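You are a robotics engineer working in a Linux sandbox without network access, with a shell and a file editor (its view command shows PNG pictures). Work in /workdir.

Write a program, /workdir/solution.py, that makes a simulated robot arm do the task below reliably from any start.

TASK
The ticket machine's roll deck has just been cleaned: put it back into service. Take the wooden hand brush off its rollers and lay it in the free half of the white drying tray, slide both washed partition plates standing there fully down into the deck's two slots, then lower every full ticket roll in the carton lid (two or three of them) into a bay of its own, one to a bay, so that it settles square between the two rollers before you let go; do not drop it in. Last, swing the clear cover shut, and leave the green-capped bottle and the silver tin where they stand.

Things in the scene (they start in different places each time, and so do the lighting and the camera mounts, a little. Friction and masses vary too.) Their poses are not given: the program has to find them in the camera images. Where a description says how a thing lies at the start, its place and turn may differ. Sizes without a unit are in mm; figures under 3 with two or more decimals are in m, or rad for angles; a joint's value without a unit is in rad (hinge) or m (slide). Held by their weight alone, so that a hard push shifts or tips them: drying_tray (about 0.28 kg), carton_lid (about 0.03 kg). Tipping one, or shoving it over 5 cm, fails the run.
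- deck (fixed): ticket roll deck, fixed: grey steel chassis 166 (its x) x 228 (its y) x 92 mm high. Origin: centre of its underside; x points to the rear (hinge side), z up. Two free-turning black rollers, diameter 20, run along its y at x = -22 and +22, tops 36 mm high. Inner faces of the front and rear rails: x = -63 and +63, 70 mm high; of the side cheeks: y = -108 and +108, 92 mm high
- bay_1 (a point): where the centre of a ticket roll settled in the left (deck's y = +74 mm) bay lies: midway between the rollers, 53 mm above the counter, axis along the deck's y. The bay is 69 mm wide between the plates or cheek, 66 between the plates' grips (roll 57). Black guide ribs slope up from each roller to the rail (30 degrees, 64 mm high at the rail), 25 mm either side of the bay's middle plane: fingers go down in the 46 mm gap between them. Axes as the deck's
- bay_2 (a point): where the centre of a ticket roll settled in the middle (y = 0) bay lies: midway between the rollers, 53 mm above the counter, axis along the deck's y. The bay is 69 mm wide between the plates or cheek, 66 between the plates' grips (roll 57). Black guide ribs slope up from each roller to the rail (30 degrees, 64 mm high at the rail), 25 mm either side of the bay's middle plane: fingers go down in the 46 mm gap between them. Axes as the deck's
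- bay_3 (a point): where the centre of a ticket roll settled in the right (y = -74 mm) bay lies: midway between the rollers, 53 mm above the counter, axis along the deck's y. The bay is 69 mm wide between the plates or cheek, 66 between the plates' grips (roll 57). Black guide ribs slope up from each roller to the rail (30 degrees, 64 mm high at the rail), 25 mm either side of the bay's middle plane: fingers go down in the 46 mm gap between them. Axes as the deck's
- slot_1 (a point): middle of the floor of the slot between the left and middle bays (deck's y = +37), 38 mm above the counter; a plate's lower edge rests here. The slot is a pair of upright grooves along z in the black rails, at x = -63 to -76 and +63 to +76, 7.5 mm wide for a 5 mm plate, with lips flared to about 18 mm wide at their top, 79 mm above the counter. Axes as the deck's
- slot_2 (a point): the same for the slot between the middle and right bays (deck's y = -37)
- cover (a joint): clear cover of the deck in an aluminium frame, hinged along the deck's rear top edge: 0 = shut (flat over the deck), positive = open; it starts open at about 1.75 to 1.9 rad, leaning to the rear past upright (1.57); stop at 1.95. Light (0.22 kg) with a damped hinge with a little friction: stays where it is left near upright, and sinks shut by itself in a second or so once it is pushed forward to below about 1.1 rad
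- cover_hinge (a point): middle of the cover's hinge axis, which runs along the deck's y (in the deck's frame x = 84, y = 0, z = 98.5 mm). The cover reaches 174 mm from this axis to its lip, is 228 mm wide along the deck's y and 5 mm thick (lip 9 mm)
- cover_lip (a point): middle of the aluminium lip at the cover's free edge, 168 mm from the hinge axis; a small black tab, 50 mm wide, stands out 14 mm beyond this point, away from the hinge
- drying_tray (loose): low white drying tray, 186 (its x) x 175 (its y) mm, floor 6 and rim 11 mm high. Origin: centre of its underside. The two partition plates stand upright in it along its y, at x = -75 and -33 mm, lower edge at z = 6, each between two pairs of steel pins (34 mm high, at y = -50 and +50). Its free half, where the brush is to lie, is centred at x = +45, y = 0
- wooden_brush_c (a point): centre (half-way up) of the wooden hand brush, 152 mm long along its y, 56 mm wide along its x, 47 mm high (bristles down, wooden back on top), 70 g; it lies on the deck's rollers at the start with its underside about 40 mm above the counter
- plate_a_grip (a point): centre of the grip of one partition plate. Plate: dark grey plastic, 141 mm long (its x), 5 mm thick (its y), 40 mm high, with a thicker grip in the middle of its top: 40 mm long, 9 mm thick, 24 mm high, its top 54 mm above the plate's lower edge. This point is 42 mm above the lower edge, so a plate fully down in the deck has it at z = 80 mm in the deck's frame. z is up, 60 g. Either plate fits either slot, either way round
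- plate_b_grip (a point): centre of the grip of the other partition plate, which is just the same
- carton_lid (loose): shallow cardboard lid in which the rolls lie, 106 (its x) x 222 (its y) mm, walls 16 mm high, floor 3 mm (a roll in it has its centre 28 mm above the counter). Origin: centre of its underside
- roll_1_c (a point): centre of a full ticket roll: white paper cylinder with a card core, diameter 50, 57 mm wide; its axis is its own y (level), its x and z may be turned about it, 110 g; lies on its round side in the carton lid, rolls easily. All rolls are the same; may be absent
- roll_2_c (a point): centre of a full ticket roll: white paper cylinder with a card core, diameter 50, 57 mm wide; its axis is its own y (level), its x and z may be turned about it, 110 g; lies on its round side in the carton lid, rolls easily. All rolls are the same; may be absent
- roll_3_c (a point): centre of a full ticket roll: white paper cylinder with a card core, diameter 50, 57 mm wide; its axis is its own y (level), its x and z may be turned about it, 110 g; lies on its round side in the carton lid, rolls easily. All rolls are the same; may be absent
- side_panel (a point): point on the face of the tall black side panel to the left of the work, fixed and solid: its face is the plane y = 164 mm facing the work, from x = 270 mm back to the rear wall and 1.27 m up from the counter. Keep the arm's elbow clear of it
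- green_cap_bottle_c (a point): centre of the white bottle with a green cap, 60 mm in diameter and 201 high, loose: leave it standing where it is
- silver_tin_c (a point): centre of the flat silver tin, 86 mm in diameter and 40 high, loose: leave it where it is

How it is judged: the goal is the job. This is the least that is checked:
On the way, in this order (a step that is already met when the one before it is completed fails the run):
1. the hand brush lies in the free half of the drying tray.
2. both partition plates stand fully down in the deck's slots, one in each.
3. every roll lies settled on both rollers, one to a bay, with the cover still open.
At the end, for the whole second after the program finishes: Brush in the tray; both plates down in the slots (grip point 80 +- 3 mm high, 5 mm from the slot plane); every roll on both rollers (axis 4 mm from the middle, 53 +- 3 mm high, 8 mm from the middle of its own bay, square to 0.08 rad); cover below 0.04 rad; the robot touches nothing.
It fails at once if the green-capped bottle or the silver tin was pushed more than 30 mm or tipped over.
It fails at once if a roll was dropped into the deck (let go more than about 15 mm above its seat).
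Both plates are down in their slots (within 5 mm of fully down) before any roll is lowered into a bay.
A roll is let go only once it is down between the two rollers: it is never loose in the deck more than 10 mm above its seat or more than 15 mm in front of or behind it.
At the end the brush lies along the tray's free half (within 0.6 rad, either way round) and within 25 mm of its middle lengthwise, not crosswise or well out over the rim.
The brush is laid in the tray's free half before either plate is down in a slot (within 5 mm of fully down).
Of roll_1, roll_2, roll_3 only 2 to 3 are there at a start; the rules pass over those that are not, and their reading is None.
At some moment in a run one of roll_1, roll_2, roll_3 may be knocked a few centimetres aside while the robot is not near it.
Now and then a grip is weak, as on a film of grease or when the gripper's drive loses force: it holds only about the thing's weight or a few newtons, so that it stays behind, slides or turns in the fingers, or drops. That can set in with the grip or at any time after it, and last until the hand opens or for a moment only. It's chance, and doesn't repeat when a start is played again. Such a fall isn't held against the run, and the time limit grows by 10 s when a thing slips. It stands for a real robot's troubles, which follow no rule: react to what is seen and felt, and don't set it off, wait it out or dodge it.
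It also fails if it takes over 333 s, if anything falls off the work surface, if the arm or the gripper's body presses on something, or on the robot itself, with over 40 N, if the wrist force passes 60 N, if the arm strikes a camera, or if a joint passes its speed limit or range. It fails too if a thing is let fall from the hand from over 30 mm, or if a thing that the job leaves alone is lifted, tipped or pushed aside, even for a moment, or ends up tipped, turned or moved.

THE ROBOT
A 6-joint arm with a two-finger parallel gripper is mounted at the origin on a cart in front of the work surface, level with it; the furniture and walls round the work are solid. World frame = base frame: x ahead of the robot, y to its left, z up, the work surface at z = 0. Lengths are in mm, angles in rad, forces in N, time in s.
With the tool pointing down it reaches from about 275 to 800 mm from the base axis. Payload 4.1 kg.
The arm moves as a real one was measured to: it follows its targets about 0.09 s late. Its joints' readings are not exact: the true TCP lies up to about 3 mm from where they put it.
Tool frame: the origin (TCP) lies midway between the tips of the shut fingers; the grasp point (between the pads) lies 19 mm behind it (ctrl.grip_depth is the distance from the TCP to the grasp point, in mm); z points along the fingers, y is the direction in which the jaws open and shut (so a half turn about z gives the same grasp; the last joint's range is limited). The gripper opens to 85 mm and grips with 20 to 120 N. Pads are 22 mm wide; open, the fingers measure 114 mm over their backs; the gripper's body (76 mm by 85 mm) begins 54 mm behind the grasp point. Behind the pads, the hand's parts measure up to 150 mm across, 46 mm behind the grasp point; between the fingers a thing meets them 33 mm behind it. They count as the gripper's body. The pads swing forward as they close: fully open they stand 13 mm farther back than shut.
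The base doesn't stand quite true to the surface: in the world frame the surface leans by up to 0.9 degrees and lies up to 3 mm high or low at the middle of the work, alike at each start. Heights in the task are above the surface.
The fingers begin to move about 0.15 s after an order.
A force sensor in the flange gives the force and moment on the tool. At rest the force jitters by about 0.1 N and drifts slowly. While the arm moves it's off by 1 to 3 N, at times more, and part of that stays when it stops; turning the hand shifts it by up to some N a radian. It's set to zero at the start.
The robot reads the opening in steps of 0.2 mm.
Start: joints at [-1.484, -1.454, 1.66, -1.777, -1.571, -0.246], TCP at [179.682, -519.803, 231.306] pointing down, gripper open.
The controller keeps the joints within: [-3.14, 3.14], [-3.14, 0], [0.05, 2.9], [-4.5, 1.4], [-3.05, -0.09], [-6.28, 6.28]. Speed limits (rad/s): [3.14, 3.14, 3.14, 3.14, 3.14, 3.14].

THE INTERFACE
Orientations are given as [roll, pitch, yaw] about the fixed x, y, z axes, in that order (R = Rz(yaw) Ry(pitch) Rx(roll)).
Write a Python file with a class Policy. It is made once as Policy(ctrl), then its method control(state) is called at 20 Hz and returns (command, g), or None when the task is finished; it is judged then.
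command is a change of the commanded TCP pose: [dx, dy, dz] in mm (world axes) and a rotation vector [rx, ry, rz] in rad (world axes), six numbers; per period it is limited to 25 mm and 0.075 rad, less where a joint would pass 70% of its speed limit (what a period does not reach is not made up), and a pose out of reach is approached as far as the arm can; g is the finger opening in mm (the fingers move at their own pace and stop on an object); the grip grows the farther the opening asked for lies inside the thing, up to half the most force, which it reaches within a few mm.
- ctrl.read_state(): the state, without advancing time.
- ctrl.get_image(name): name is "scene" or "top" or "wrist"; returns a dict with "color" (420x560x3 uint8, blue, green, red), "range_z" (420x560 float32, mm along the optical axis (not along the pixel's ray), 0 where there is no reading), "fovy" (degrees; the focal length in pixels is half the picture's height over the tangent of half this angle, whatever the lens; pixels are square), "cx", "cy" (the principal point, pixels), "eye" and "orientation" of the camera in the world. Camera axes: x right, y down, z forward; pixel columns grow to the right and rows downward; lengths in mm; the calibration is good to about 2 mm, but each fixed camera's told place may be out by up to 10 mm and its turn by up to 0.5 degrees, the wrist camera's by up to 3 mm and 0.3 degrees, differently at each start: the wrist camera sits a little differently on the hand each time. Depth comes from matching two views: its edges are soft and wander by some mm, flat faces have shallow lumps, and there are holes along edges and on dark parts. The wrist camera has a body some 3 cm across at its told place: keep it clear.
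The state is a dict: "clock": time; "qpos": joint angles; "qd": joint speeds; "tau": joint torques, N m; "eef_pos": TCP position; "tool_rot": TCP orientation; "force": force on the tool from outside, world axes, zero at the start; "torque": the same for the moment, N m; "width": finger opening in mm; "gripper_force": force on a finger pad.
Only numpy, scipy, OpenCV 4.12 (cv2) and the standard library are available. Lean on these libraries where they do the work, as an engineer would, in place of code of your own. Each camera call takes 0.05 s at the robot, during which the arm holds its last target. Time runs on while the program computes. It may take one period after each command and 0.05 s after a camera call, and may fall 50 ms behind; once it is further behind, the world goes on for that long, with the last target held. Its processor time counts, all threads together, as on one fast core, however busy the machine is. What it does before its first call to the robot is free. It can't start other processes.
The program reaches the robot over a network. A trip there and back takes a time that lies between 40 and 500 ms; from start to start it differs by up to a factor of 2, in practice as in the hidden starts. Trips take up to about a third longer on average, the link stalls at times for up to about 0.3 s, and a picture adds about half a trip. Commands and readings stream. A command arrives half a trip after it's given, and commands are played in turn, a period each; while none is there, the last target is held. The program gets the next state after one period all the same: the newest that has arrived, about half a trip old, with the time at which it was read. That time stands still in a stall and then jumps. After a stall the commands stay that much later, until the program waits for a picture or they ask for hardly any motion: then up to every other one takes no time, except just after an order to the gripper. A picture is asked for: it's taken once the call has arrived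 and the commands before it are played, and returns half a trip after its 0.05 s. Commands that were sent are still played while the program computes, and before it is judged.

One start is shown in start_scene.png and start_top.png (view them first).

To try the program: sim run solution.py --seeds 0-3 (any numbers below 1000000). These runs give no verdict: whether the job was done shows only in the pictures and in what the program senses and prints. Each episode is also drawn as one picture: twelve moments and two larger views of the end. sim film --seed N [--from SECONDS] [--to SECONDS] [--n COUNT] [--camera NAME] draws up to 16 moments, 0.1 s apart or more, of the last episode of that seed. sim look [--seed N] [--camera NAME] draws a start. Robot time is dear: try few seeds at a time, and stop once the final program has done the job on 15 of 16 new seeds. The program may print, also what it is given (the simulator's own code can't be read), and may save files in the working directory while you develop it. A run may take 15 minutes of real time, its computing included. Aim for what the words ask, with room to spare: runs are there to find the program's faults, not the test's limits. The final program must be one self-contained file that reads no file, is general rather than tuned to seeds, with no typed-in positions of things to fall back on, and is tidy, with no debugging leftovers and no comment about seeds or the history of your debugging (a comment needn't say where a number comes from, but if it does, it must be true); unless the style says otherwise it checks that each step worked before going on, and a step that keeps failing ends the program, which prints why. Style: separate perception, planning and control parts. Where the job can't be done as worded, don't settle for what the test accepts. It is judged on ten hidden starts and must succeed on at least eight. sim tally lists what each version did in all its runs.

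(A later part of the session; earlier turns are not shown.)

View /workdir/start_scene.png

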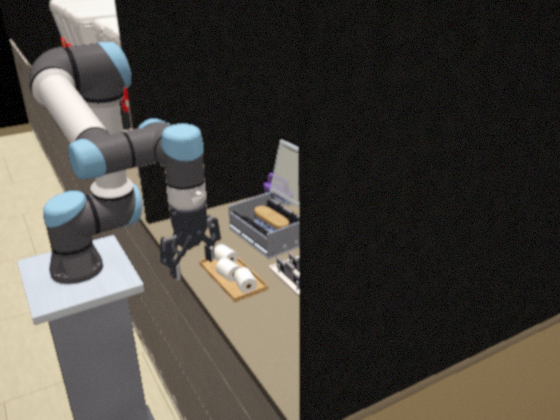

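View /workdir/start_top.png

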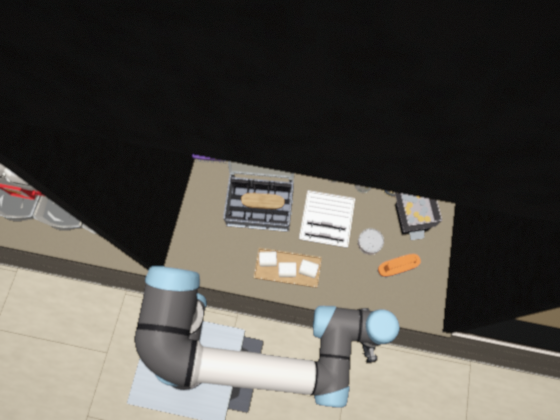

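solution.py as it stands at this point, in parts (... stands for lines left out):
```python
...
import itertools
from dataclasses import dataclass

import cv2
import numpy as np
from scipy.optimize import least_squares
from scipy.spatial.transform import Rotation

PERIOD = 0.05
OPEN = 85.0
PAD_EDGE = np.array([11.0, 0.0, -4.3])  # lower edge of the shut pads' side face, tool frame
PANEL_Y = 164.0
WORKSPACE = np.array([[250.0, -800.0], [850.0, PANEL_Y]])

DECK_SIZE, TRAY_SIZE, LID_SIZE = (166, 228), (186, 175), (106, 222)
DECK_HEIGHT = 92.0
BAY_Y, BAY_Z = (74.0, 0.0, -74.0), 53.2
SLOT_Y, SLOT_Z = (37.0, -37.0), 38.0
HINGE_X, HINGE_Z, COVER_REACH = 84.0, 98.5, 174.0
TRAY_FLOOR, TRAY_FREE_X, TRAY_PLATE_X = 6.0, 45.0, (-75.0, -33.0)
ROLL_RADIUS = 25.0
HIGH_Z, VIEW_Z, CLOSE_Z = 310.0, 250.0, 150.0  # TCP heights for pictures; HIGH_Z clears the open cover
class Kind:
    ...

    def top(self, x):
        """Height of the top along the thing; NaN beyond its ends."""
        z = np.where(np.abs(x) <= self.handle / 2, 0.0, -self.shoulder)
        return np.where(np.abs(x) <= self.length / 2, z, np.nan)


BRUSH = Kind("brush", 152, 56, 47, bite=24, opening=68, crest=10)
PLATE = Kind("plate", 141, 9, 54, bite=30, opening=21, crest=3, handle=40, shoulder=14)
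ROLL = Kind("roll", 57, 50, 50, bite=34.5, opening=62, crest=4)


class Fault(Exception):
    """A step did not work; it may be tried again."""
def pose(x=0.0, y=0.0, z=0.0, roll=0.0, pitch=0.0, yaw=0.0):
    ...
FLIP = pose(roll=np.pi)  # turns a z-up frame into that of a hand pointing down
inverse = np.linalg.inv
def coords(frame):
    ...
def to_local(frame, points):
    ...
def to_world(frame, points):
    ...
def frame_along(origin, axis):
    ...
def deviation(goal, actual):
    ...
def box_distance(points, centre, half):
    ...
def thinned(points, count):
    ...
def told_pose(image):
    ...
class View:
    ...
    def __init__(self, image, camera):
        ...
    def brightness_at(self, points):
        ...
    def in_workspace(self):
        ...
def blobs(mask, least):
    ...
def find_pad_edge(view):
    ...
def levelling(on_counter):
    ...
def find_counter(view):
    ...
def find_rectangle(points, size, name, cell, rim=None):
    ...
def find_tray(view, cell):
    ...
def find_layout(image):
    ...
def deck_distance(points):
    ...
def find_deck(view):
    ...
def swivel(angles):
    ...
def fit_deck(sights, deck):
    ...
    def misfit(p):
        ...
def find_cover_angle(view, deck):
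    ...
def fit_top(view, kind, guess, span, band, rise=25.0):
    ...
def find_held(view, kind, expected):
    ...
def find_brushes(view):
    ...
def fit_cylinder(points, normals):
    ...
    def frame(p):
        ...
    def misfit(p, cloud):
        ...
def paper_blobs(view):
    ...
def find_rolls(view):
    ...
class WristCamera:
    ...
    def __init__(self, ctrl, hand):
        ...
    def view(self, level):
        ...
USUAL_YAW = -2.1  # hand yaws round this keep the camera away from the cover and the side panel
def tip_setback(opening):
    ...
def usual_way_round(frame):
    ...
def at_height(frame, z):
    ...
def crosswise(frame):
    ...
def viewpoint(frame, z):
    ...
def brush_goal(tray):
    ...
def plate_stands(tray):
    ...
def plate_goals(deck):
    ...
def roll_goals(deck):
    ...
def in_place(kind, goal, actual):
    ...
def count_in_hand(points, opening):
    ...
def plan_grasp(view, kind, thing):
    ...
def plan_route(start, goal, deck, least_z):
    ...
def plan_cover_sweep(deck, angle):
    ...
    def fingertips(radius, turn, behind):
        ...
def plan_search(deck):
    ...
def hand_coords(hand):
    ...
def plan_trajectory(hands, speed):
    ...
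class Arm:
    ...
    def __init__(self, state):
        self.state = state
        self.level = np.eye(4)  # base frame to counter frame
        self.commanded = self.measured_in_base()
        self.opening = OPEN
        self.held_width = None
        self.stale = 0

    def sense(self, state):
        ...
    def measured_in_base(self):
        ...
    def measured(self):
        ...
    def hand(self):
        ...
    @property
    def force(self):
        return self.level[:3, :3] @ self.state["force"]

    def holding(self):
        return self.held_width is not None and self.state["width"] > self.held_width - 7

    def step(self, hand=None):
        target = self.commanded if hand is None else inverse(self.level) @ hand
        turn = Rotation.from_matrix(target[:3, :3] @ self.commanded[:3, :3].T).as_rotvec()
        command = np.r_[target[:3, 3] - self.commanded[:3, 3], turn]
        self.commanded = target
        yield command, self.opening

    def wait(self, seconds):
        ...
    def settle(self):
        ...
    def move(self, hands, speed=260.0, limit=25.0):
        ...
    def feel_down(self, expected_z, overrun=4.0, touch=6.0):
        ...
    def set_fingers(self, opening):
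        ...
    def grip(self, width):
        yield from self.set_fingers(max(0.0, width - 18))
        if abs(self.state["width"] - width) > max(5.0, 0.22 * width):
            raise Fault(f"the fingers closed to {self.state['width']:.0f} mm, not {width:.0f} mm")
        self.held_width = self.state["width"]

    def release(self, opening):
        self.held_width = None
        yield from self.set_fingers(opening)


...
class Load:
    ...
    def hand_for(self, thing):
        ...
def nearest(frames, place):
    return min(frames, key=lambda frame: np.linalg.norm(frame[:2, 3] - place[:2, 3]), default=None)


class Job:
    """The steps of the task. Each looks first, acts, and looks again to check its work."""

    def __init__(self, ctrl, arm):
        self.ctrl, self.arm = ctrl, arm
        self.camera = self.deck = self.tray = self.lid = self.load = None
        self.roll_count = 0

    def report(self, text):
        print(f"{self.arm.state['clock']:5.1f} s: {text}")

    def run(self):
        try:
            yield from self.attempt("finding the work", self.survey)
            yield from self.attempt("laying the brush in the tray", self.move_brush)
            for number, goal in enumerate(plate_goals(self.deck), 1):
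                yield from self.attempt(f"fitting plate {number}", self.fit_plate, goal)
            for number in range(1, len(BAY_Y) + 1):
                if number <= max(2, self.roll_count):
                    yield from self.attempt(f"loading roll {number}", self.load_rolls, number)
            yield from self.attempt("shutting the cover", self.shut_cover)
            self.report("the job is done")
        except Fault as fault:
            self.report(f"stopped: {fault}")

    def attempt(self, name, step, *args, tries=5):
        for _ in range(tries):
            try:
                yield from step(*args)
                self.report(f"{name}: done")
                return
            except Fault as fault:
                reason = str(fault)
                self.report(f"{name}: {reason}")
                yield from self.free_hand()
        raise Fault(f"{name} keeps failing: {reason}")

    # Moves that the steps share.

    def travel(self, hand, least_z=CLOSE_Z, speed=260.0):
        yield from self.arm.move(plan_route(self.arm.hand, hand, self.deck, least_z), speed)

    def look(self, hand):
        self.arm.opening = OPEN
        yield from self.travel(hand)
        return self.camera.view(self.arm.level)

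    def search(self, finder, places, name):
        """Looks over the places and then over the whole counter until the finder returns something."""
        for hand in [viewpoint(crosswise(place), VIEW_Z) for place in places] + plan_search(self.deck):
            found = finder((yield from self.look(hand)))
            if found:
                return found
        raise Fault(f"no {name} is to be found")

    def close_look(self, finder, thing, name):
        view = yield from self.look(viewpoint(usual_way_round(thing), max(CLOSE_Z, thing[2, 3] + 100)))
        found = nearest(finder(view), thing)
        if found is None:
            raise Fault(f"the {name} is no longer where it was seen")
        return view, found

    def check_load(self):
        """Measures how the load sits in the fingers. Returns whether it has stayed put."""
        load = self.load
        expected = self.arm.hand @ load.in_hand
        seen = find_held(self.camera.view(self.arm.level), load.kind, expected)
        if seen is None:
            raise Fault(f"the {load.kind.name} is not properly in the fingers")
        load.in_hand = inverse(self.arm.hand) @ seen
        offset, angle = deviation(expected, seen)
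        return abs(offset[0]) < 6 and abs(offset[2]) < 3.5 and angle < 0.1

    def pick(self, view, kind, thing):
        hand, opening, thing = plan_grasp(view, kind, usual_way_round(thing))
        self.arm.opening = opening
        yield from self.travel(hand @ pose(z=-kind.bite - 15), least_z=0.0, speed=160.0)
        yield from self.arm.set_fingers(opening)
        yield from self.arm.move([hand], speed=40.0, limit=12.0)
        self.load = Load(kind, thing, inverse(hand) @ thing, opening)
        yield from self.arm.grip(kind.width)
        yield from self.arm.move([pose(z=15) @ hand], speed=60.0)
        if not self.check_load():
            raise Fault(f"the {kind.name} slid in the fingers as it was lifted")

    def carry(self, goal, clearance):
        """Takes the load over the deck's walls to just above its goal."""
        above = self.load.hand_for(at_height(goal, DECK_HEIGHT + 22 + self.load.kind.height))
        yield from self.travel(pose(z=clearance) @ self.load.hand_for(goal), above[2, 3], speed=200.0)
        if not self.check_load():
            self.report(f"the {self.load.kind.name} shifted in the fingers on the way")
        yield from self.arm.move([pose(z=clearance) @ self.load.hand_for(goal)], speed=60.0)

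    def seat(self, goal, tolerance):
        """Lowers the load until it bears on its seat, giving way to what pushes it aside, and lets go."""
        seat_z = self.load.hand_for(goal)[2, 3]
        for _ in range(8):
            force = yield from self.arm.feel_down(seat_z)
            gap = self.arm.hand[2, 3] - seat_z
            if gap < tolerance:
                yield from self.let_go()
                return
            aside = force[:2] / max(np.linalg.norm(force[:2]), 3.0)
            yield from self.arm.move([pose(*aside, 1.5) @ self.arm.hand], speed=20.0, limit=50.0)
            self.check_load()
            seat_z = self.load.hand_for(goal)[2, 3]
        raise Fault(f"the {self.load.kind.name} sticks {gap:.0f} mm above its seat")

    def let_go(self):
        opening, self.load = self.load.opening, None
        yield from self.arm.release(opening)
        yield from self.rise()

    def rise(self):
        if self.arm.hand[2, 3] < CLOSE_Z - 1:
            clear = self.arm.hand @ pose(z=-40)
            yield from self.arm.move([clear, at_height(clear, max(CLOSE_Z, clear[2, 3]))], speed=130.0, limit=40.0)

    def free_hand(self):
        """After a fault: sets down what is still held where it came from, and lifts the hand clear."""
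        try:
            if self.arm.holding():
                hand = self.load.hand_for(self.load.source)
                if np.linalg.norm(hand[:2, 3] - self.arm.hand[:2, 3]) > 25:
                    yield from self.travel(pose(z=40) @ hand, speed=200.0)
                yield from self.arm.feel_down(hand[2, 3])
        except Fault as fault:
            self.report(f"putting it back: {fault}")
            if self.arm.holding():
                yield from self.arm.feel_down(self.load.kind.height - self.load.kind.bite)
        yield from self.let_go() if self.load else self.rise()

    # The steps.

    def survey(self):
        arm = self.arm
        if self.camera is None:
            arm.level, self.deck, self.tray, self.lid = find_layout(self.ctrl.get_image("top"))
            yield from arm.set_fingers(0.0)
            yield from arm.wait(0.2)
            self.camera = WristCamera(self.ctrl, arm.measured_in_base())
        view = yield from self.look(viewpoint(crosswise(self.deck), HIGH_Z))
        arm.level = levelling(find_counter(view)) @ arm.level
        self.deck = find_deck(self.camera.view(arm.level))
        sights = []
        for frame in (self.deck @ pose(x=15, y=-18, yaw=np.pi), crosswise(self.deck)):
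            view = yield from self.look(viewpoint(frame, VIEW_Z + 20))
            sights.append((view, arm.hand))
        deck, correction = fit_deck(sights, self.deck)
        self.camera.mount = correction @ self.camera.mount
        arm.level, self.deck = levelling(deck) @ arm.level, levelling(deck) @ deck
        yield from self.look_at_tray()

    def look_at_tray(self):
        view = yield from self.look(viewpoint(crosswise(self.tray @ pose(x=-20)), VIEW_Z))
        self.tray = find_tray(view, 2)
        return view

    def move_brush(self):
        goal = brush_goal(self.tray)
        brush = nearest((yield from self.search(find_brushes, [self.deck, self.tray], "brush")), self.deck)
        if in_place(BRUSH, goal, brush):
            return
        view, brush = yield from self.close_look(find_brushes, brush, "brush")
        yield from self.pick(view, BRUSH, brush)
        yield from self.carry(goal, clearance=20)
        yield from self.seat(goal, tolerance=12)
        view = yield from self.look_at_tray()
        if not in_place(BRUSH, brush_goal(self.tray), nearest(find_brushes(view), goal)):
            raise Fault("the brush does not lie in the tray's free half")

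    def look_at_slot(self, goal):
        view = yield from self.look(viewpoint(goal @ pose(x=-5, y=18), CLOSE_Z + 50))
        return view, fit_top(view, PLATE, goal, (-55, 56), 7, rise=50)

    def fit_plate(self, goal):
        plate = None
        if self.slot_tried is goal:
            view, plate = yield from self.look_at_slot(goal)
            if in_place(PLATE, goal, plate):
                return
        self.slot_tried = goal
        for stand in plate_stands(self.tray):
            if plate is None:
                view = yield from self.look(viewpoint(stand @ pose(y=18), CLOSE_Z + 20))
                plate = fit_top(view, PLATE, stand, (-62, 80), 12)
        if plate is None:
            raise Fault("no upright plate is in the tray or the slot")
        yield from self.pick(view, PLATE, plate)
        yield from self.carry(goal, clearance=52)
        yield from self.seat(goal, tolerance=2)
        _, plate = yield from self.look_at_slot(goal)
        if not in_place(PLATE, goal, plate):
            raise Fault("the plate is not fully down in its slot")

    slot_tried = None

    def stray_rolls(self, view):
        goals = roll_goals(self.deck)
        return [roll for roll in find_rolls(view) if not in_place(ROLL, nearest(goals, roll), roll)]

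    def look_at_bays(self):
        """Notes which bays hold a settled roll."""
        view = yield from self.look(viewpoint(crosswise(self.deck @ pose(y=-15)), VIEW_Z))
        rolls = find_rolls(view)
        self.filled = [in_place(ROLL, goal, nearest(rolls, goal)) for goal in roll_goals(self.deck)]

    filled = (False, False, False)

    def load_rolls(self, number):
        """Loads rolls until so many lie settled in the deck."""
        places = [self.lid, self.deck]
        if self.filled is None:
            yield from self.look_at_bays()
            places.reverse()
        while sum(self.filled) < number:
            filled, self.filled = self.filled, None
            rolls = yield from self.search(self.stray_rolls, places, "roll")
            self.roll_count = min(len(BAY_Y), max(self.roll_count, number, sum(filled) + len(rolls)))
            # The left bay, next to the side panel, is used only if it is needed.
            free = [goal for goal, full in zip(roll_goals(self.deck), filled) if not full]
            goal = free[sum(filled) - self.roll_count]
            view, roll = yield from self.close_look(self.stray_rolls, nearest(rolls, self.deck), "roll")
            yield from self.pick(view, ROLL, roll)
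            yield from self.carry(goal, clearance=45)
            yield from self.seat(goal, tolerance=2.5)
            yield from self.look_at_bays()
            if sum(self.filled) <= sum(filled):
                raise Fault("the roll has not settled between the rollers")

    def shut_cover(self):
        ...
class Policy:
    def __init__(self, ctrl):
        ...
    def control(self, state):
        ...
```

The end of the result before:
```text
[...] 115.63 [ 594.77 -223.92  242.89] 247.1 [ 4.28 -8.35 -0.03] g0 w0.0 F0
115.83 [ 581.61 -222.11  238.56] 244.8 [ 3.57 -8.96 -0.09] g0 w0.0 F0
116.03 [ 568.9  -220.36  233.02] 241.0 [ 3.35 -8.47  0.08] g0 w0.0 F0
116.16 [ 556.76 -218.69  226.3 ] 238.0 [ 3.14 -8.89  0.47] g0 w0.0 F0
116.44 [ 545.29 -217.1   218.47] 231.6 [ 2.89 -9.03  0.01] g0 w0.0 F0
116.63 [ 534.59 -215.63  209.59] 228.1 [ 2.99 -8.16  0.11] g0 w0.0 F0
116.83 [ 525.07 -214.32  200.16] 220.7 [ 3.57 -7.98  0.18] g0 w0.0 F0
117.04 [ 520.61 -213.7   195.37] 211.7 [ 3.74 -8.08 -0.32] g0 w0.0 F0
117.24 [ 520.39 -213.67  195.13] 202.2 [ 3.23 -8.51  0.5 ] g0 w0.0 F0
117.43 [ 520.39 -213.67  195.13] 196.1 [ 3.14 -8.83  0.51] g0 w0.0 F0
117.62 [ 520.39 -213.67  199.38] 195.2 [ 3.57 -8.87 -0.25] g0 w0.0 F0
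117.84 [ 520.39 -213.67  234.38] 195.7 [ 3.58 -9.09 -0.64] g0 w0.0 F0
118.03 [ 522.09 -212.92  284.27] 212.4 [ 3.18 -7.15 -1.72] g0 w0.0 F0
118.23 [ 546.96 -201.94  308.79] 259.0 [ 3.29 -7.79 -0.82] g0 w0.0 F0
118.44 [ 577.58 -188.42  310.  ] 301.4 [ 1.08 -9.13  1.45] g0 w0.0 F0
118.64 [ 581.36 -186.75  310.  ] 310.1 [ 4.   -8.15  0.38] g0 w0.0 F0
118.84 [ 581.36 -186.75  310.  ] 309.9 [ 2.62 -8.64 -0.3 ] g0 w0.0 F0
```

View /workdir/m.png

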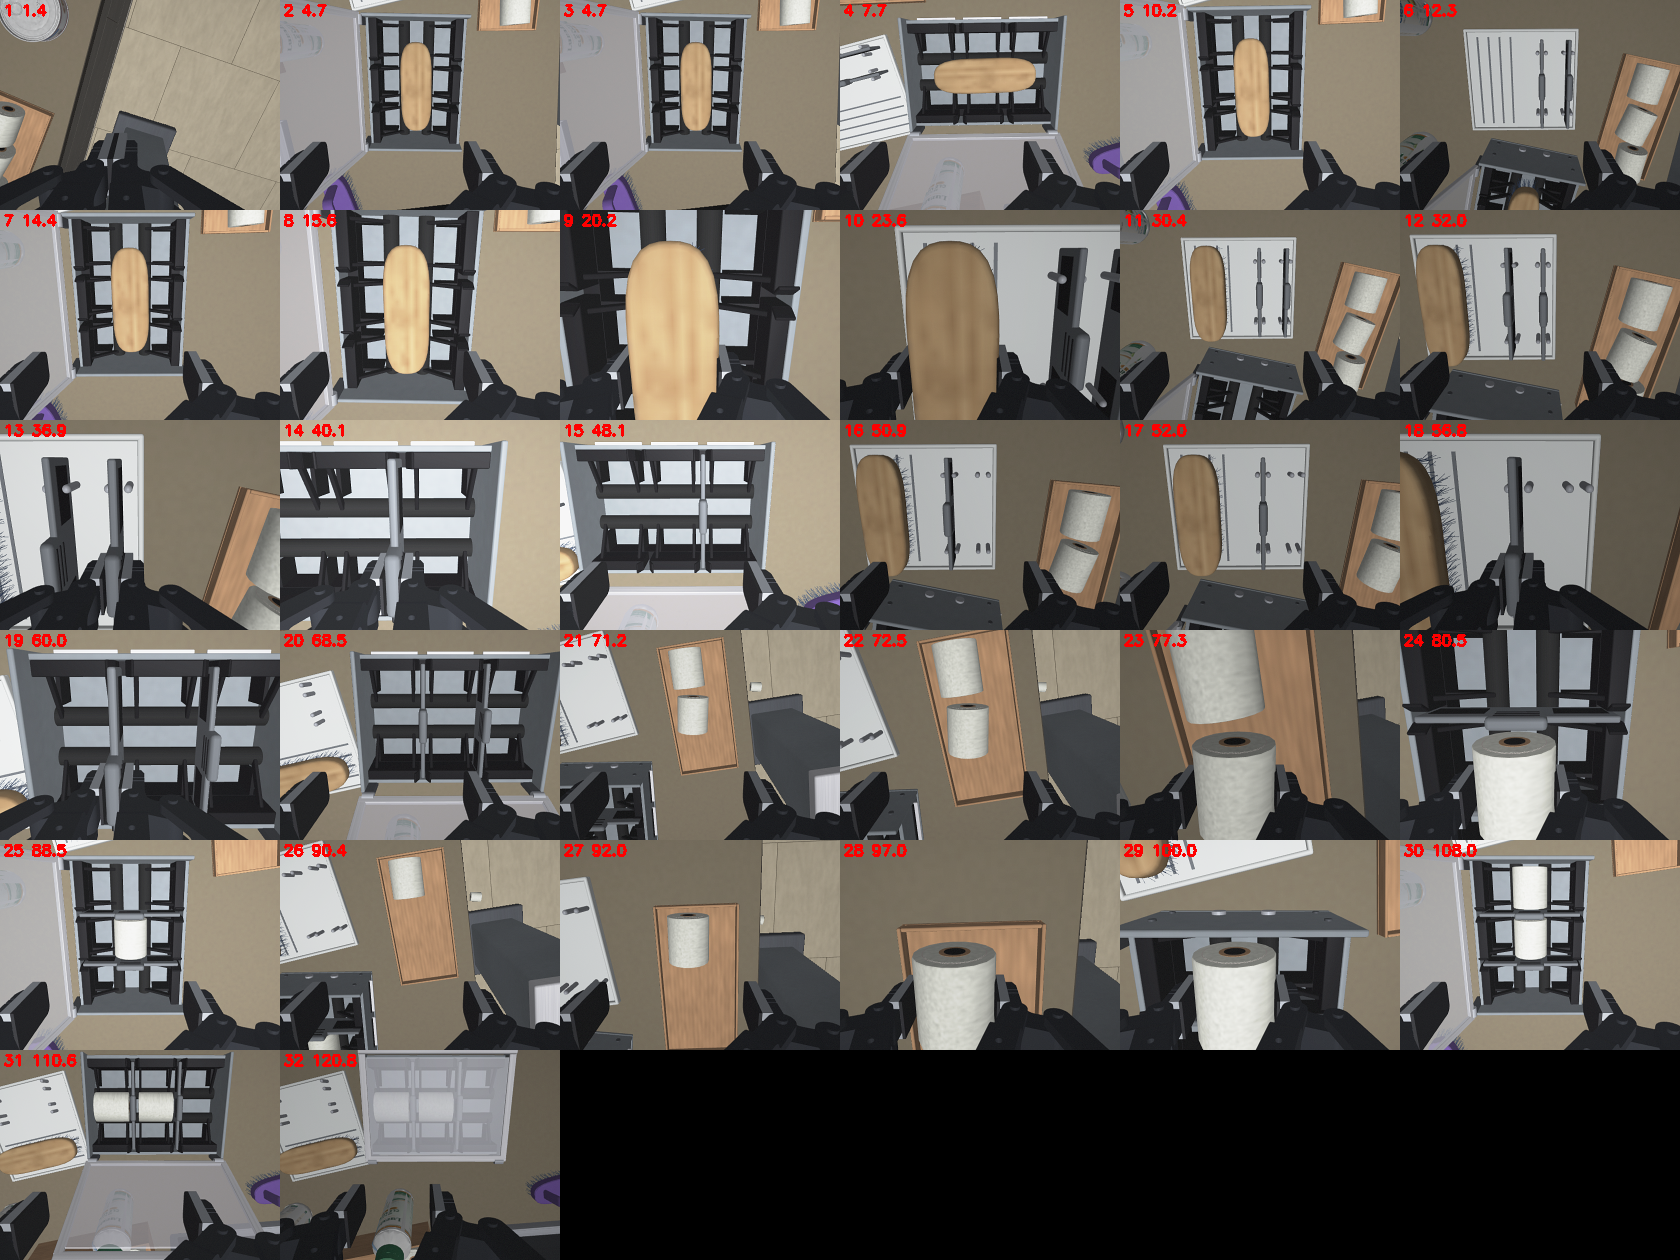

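```bash
cd /workdir; sim film --seed 0 --from 44 --to 51.5 --n 16 --camera top; sim tally
```

```text
picture: /workdir/pics/part_0_0.png
version 1, probe0.py: 1 runs, on seeds 0; peak wrist force 0 N, highest fall 0 mm, largest shift of a thing to be left alone 0 mm
version 2, probe1.py: 1 runs, on seeds 0; peak wrist force 2 N, highest fall 0 mm, largest shift of a thing to be left alone 0 mm
version 3, probe0.py: 12 runs, on seeds 0-11; peak wrist force 0 N, highest fall 0 mm, largest shift of a thing to be left alone 0 mm
version 4, probe2.py: 1 runs, on seeds 0; peak wrist force 3 N, highest fall 0 mm, largest shift of a thing to be left alone 0 mm
version 5, dev.py: 1 runs, on seeds 0; peak wrist force 17 N, highest fall 762 mm, largest shift of a thing to be left alone 22 mm
The program as it stands hasn't run.
```

View /workdir/pics/part_0_0.png

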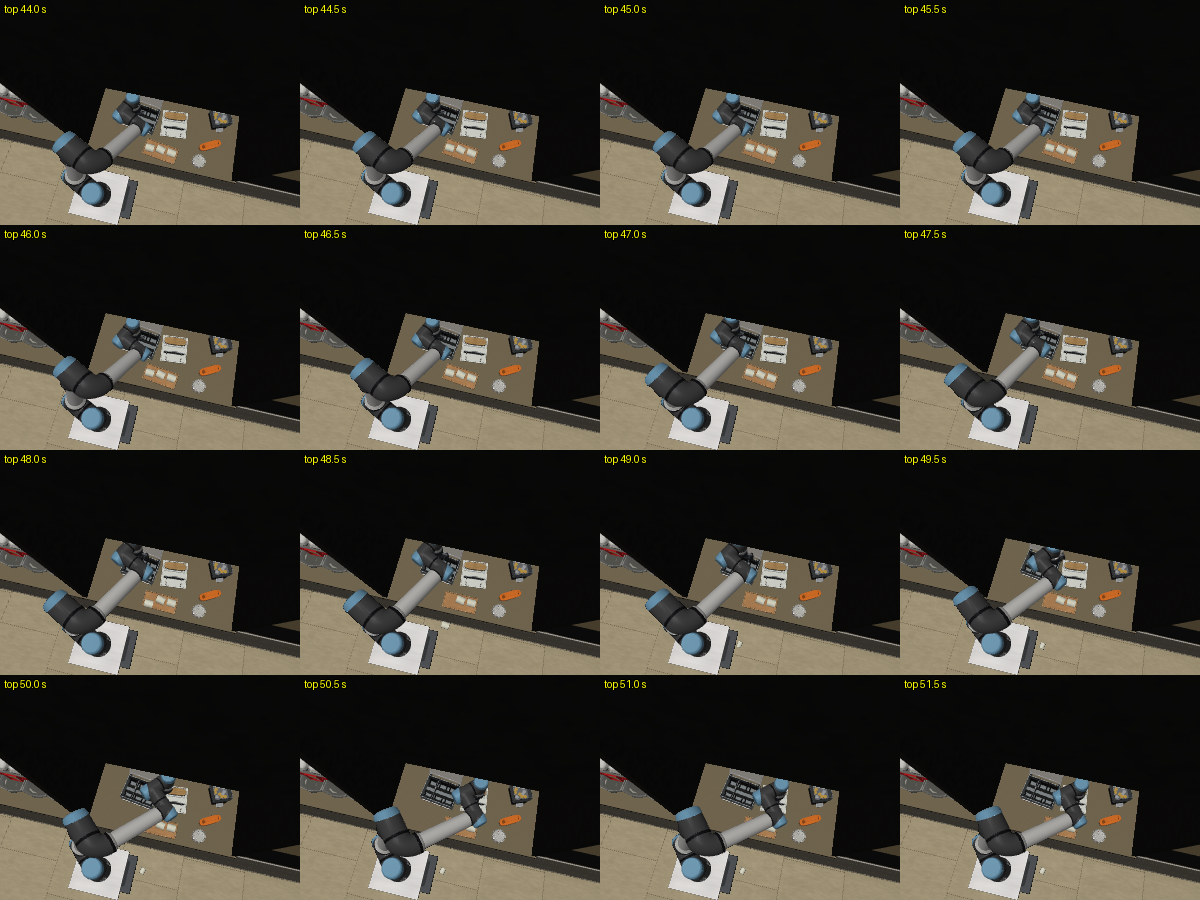

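```bash
cd /workdir; cat > ed.py <<'E'
def ed(*pairs):
    s=open('/workdir/solution.py').read()
    for a,b in pairs:
        assert s.count(a)==1,(s.count(a),a)
        s=s.replace(a,b)
    open('/workdir/solution.py','w').write(s)
E
python3 - <<'E'
from ed import ed
ed(("    slot_tried = None\n\n",""),("    filled = (False, False, False)\n\n",""),
("        self.roll_count = 0\n","        self.roll_count = 2\n        self.slot_tried = None\n        self.filled = [False] * len(BAY_Y)\n"),
("if number <= max(2, self.roll_count):","if number <= self.roll_count:"),
("""levelling(deck) @ deck
        yield from self.look_at_tray()
""","""levelling(deck) @ deck
        view = yield from self.look(viewpoint(crosswise(self.lid @ pose(y=-15)), VIEW_Z + 20))
        self.roll_count = int(np.clip(len(find_rolls(view)), 2, len(BAY_Y)))
        self.report(f"there are {self.roll_count} rolls to load")
        yield from self.look_at_tray()
"""),
("        self.held_width = None\n        self.stale","        self.held_width = self.held_force = None\n        self.stale"),
("""        self.held_width = self.state["width"]
""","""        self.held_width = self.state["width"]
"""),
("""    def step(self, hand=None):""","""    def grip_is_weak(self):
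        return self.state["gripper_force"] < 0.7 * GRIP_FORCE

    def step(self, hand=None):"""),
("self.held_width = self.held_force = None","self.held_width = None"),
("OPEN = 85.0\n","OPEN, GRIP_FORCE = 85.0, 60.0\n"),
("""as it was lifted")
""","""as it was lifted")
        if self.arm.grip_is_weak():
            raise Fault(f"the grip on the {kind.name} is weak")
"""),
("BRUSH = Kind(\"brush\", 152, 56, 47, bite=24, opening=68","BRUSH = Kind(\"brush\", 149, 52, 47, bite=26, opening=66"),
("places = [self.lid, self.deck]","places = [self.lid @ pose(y=-15), self.deck @ pose(y=-15)]"),
)
E
sed -i 's/^PERIODIC = True/PERIODIC = False/' rec.txt; cat solution.py rec.txt > dev.py; time sim run dev.py --seeds 1-4; sim tally | tail -2
```

```text
seed 1: ran (136.09 s, 0.82 s of it while the program computed)
  peaks (forces smoothed over 0.04 s; joint_speed as a share of its limit): {'wrist_N': 18.33, 'joint_speed': 0.51}
  printed:
     12.1 s: there are 3 rolls to load
     13.7 s: finding the work: done
       held brush [ 0.   -0.75  0.  ]
       held brush [ 0.   -0.16  0.  ]
       feel -0.28 [-1.6  1.   7.4] w 49.6 62
       place brush [-2.48  -1.366 -0.128] 0.002
     30.3 s: laying the brush in the tray: done
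       held plate [-0.5  -0.73  0.  ]
       held plate [1. 0. 0.]
       feel -1.34 [-2.3 -0.6  7.3] w 8.0 61
       place plate [ 0.    -0.275 -0.659] 0.006
     46.9 s: fitting plate 1: done
       held plate [ 1.   -0.65  0.  ]
       held plate [-0.5  -0.03  0.  ]
       feel -1.34 [-2.4 -0.7  7.3] w 8.2 60
       place plate [ 0.    -0.133 -0.659] 0.005
     64.7 s: fitting plate 2: done
       held roll [-0.   -1.08  0.  ]
       held roll [ 0.   -0.26  0.  ]
       feel -0.96 [1.1 2.4 6.3] w 47.9 62
       place roll [-0.65   0.213 -0.46 ] 0.018
     84.4 s: loading roll 1: done
       held roll [ 0.   -0.93  0.  ]
       held roll [-0.   -0.06  0.  ]
       feel -1.01 [-1.1  0.8  6.7] w 47.8 62
       place roll [-0.524  0.162 -0.424] 0.013
       place roll [-0.109 -0.048 -0.466] 0.001
    103.4 s: loading roll 2: done
       held roll [-0.   -0.96  0.  ]
       held roll [ 0.   -0.05  0.  ]
       feel -0.87 [-3.6  0.8  7.3] w 47.8 62
       place roll [-0.672  0.184 -0.423] 0.018
       place roll [-0.111  0.171 -0.47 ] 0.002
       place roll [-0.872 -0.16  -0.346] 0.011
    122.4 s: loading roll 3: done
    134.4 s: shutting the cover: done
    134.4 s: the job is done
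    d/r_1689.14.pkl
seed 2: ran (128.22 s, 0.74 s of it while the program computed)
  peaks (forces smoothed over 0.04 s; joint_speed as a share of its limit): {'wrist_N': 23.19, 'joint_speed': 0.5}
  printed:
     12.8 s: there are 2 rolls to load
     14.8 s: finding the work: done
       held brush [ 0.   -0.45  0.  ]
       held brush [-0.   -0.18  0.  ]
       feel -0.5 [-1.9  1.3  6.9] w 49.6 62
       place brush [-1.86  -1.067 -0.259] 0.03
     34.5 s: laying the brush in the tray: done
       held plate [ 0.   -0.13  0.  ]
       held plate [-0.5  -0.33  0.  ]
       feel -1.36 [-1.5 -0.1  7.7] w 8.0 60
       place plate [-0.    -0.214 -0.795] 0.001
     52.9 s: fitting plate 1: done
       held plate [ 1.   -0.06  0.  ]
       held plate [-0.5  -0.39  0.  ]
       feel -1.31 [-2.3  1.   6. ] w 8.0 60
       place plate [ 0.    -0.127 -0.604] 0.005
     73.1 s: fitting plate 2: done
       held roll [ 0.   -1.06  0.  ]
       held roll [0.   0.19 0.  ]
       feel -0.99 [-1.7  0.3  6.6] w 47.8 62
       place roll [ 0.103  0.102 -0.333] 0.001
     93.4 s: loading roll 1: done
       held roll [ 0.   -0.85  0.  ]
       held roll [0.   0.06 0.  ]
       feel -0.94 [-4.   1.6  8.5] w 47.8 62
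       place roll [ 0.297  0.115 -0.393] 0.001
       place roll [-1.101  0.2   -0.353] 0.002
    113.5 s: loading roll 2: done
    126.4 s: shutting the cover: done
    126.4 s: the job is done
    d/r_1722.45.pkl
seed 3: stopped at 153.98 s: the program stopped with an error, or used up its computing time (153.98 s, 0.71 s of it while the program computed)
  peaks (forces smoothed over 0.04 s; joint_speed as a share of its limit): {'wrist_N': 19.17, 'joint_speed': 0.5}
  printed:
    Traceback (most recent call last):
      File "/workdir/dev.py", line 951, in control
        k = 'd/r_%.2f.pkl' % s.c.ims[0]['eye'][2]; pickle.dump((s.c.ims, s.log), open(k, 'wb'))
                                                   ~~~~~~~~~~~^^^^^^^^^^^^^^^^^^^^^^^^^^^^^^^^^
    OSError: [Errno 27] File too large
     12.7 s: there are 2 rolls to load
     14.3 s: finding the work: done
       held brush [ 0.   -1.06  0.  ]
       held brush [ 0.   -0.18  0.  ]
       feel -0.19 [-1.1  1.9  7.1] w 49.5 62
       place brush [-0.164 -0.802  0.155] 0.002
     33.4 s: laying the brush in the tray: done
       held plate [  0.   -15.36   0.  ]
     39.7 s: fitting plate 1: the plate slid in the fingers as it was lifted
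       feel -4.04 None w 8.8 4
       held plate [-0.5  -0.16  0.  ]
       held plate [ 1.   -0.33  0.  ]
       feel -1.25 [-2.3  1.2  8.2] w 8.0 60
       place plate [-0.    -0.182 -0.714] 0.003
     64.9 s: fitting plate 1: done
       held plate [-0.5  -0.12  0.  ]
       held plate [ 1.   -0.33  0.  ]
       feel -1.2 [-2.9  0.8  8.5] w 8.0 60
       place plate [-0.    -0.241 -0.513] 0.003
     85.3 s: fitting plate 2: done
       held roll [ 0.   -0.74  0.03]
       held roll [-0.   -0.13  0.  ]
       feel -0.87 [ 0.5 -0.3  6.4] w 47.8 62
       place roll [ 1.255  0.2   -0.433] 0.006
    105.6 s: loading roll 1: done
       held roll [ -0.5  -15.34   0.  ]
    114.2 s: loading roll 2: the roll slid in the fingers as it was lifted
       feel -4.01 None w 49.0 7
       place roll [ 1.49   0.102 -0.378] 0.013
       place roll [ 1.346  0.28  -0.428] 0.016
       held roll [ 0.   -0.98  0.  ]
       held roll [0.   0.17 0.  ]
       feel -0.8 [-2.7  1.1  6.4] w 47.8 62
       place roll [ 1.244  0.225 -0.413] 0.017
       place roll [-1.081  0.238 -0.201] 0.003
    141.2 s: loading roll 2: done
    153.6 s: shutting the cover: done
    153.6 s: the job is done
seed 4: ran (119.87 s, 0.82 s of it while the program computed)
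  peaks (forces smoothed over 0.04 s; joint_speed as a share of its limit): {'wrist_N': 20.44, 'joint_speed': 0.5}
  printed:
     11.9 s: there are 2 rolls to load
     13.3 s: finding the work: done
       held brush [ 0.   -0.81  0.  ]
       held brush [-0.   -0.26  0.  ]
       feel 0.1 [-1.3  0.4  6.2] w 49.5 62
       place brush [-0.756  1.196 -0.108] 0.003
     31.4 s: laying the brush in the tray: done
       held plate [ 1.   -0.41  0.  ]
       held plate [-0.5   0.12  0.  ]
       feel -0.92 [-1.7  0.8  7.4] w 8.0 60
       place plate [ 0.    -0.104 -0.423] 0.002
     48.9 s: fitting plate 1: done
       held plate [ 1.   -0.34  0.  ]
       held plate [1.   0.15 0.  ]
       feel -0.73 [-1.3  0.2  6.1] w 8.0 60
       place plate [ 0.    -0.054 -0.367] 0.001
     67.7 s: fitting plate 2: done
       held roll [-0.   -0.68  0.  ]
       held roll [-0.    0.05  0.  ]
       feel -0.61 [-1.6  0.4  8.4] w 47.8 62
       place roll [ 0.159 -0.168 -0.278] 0.011
     86.9 s: loading roll 1: done
       held roll [ 0.   -0.57  0.  ]
       held roll [ 0.   -0.09  0.  ]
       feel -0.15 [-3.   0.2  6.6] w 47.8 62
       place roll [-0.142 -0.057 -0.274] 0.02
       place roll [-0.663 -0.259 -0.31 ] 0.005
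    105.7 s: loading roll 2: done
    118.2 s: shutting the cover: done
    118.2 s: the job is done
    d/r_1683.95.pkl
seed 1 drawn, picture: /workdir/pics/film_20_1.png
seed 2 drawn, picture: /workdir/pics/film_20_2.png
seed 3 drawn, picture: /workdir/pics/film_20_3.png
seed 4 drawn, picture: /workdir/pics/film_20_4.png
4 run
version 6, dev.py: 4 runs, on seeds 1-4; peak wrist force 23 N, highest fall 1 mm, largest shift of a thing to be left alone 12 mm
The program as it stands hasn't run.

real	4m14.626s
user	0m0.050s
sys	0m0.004s
```

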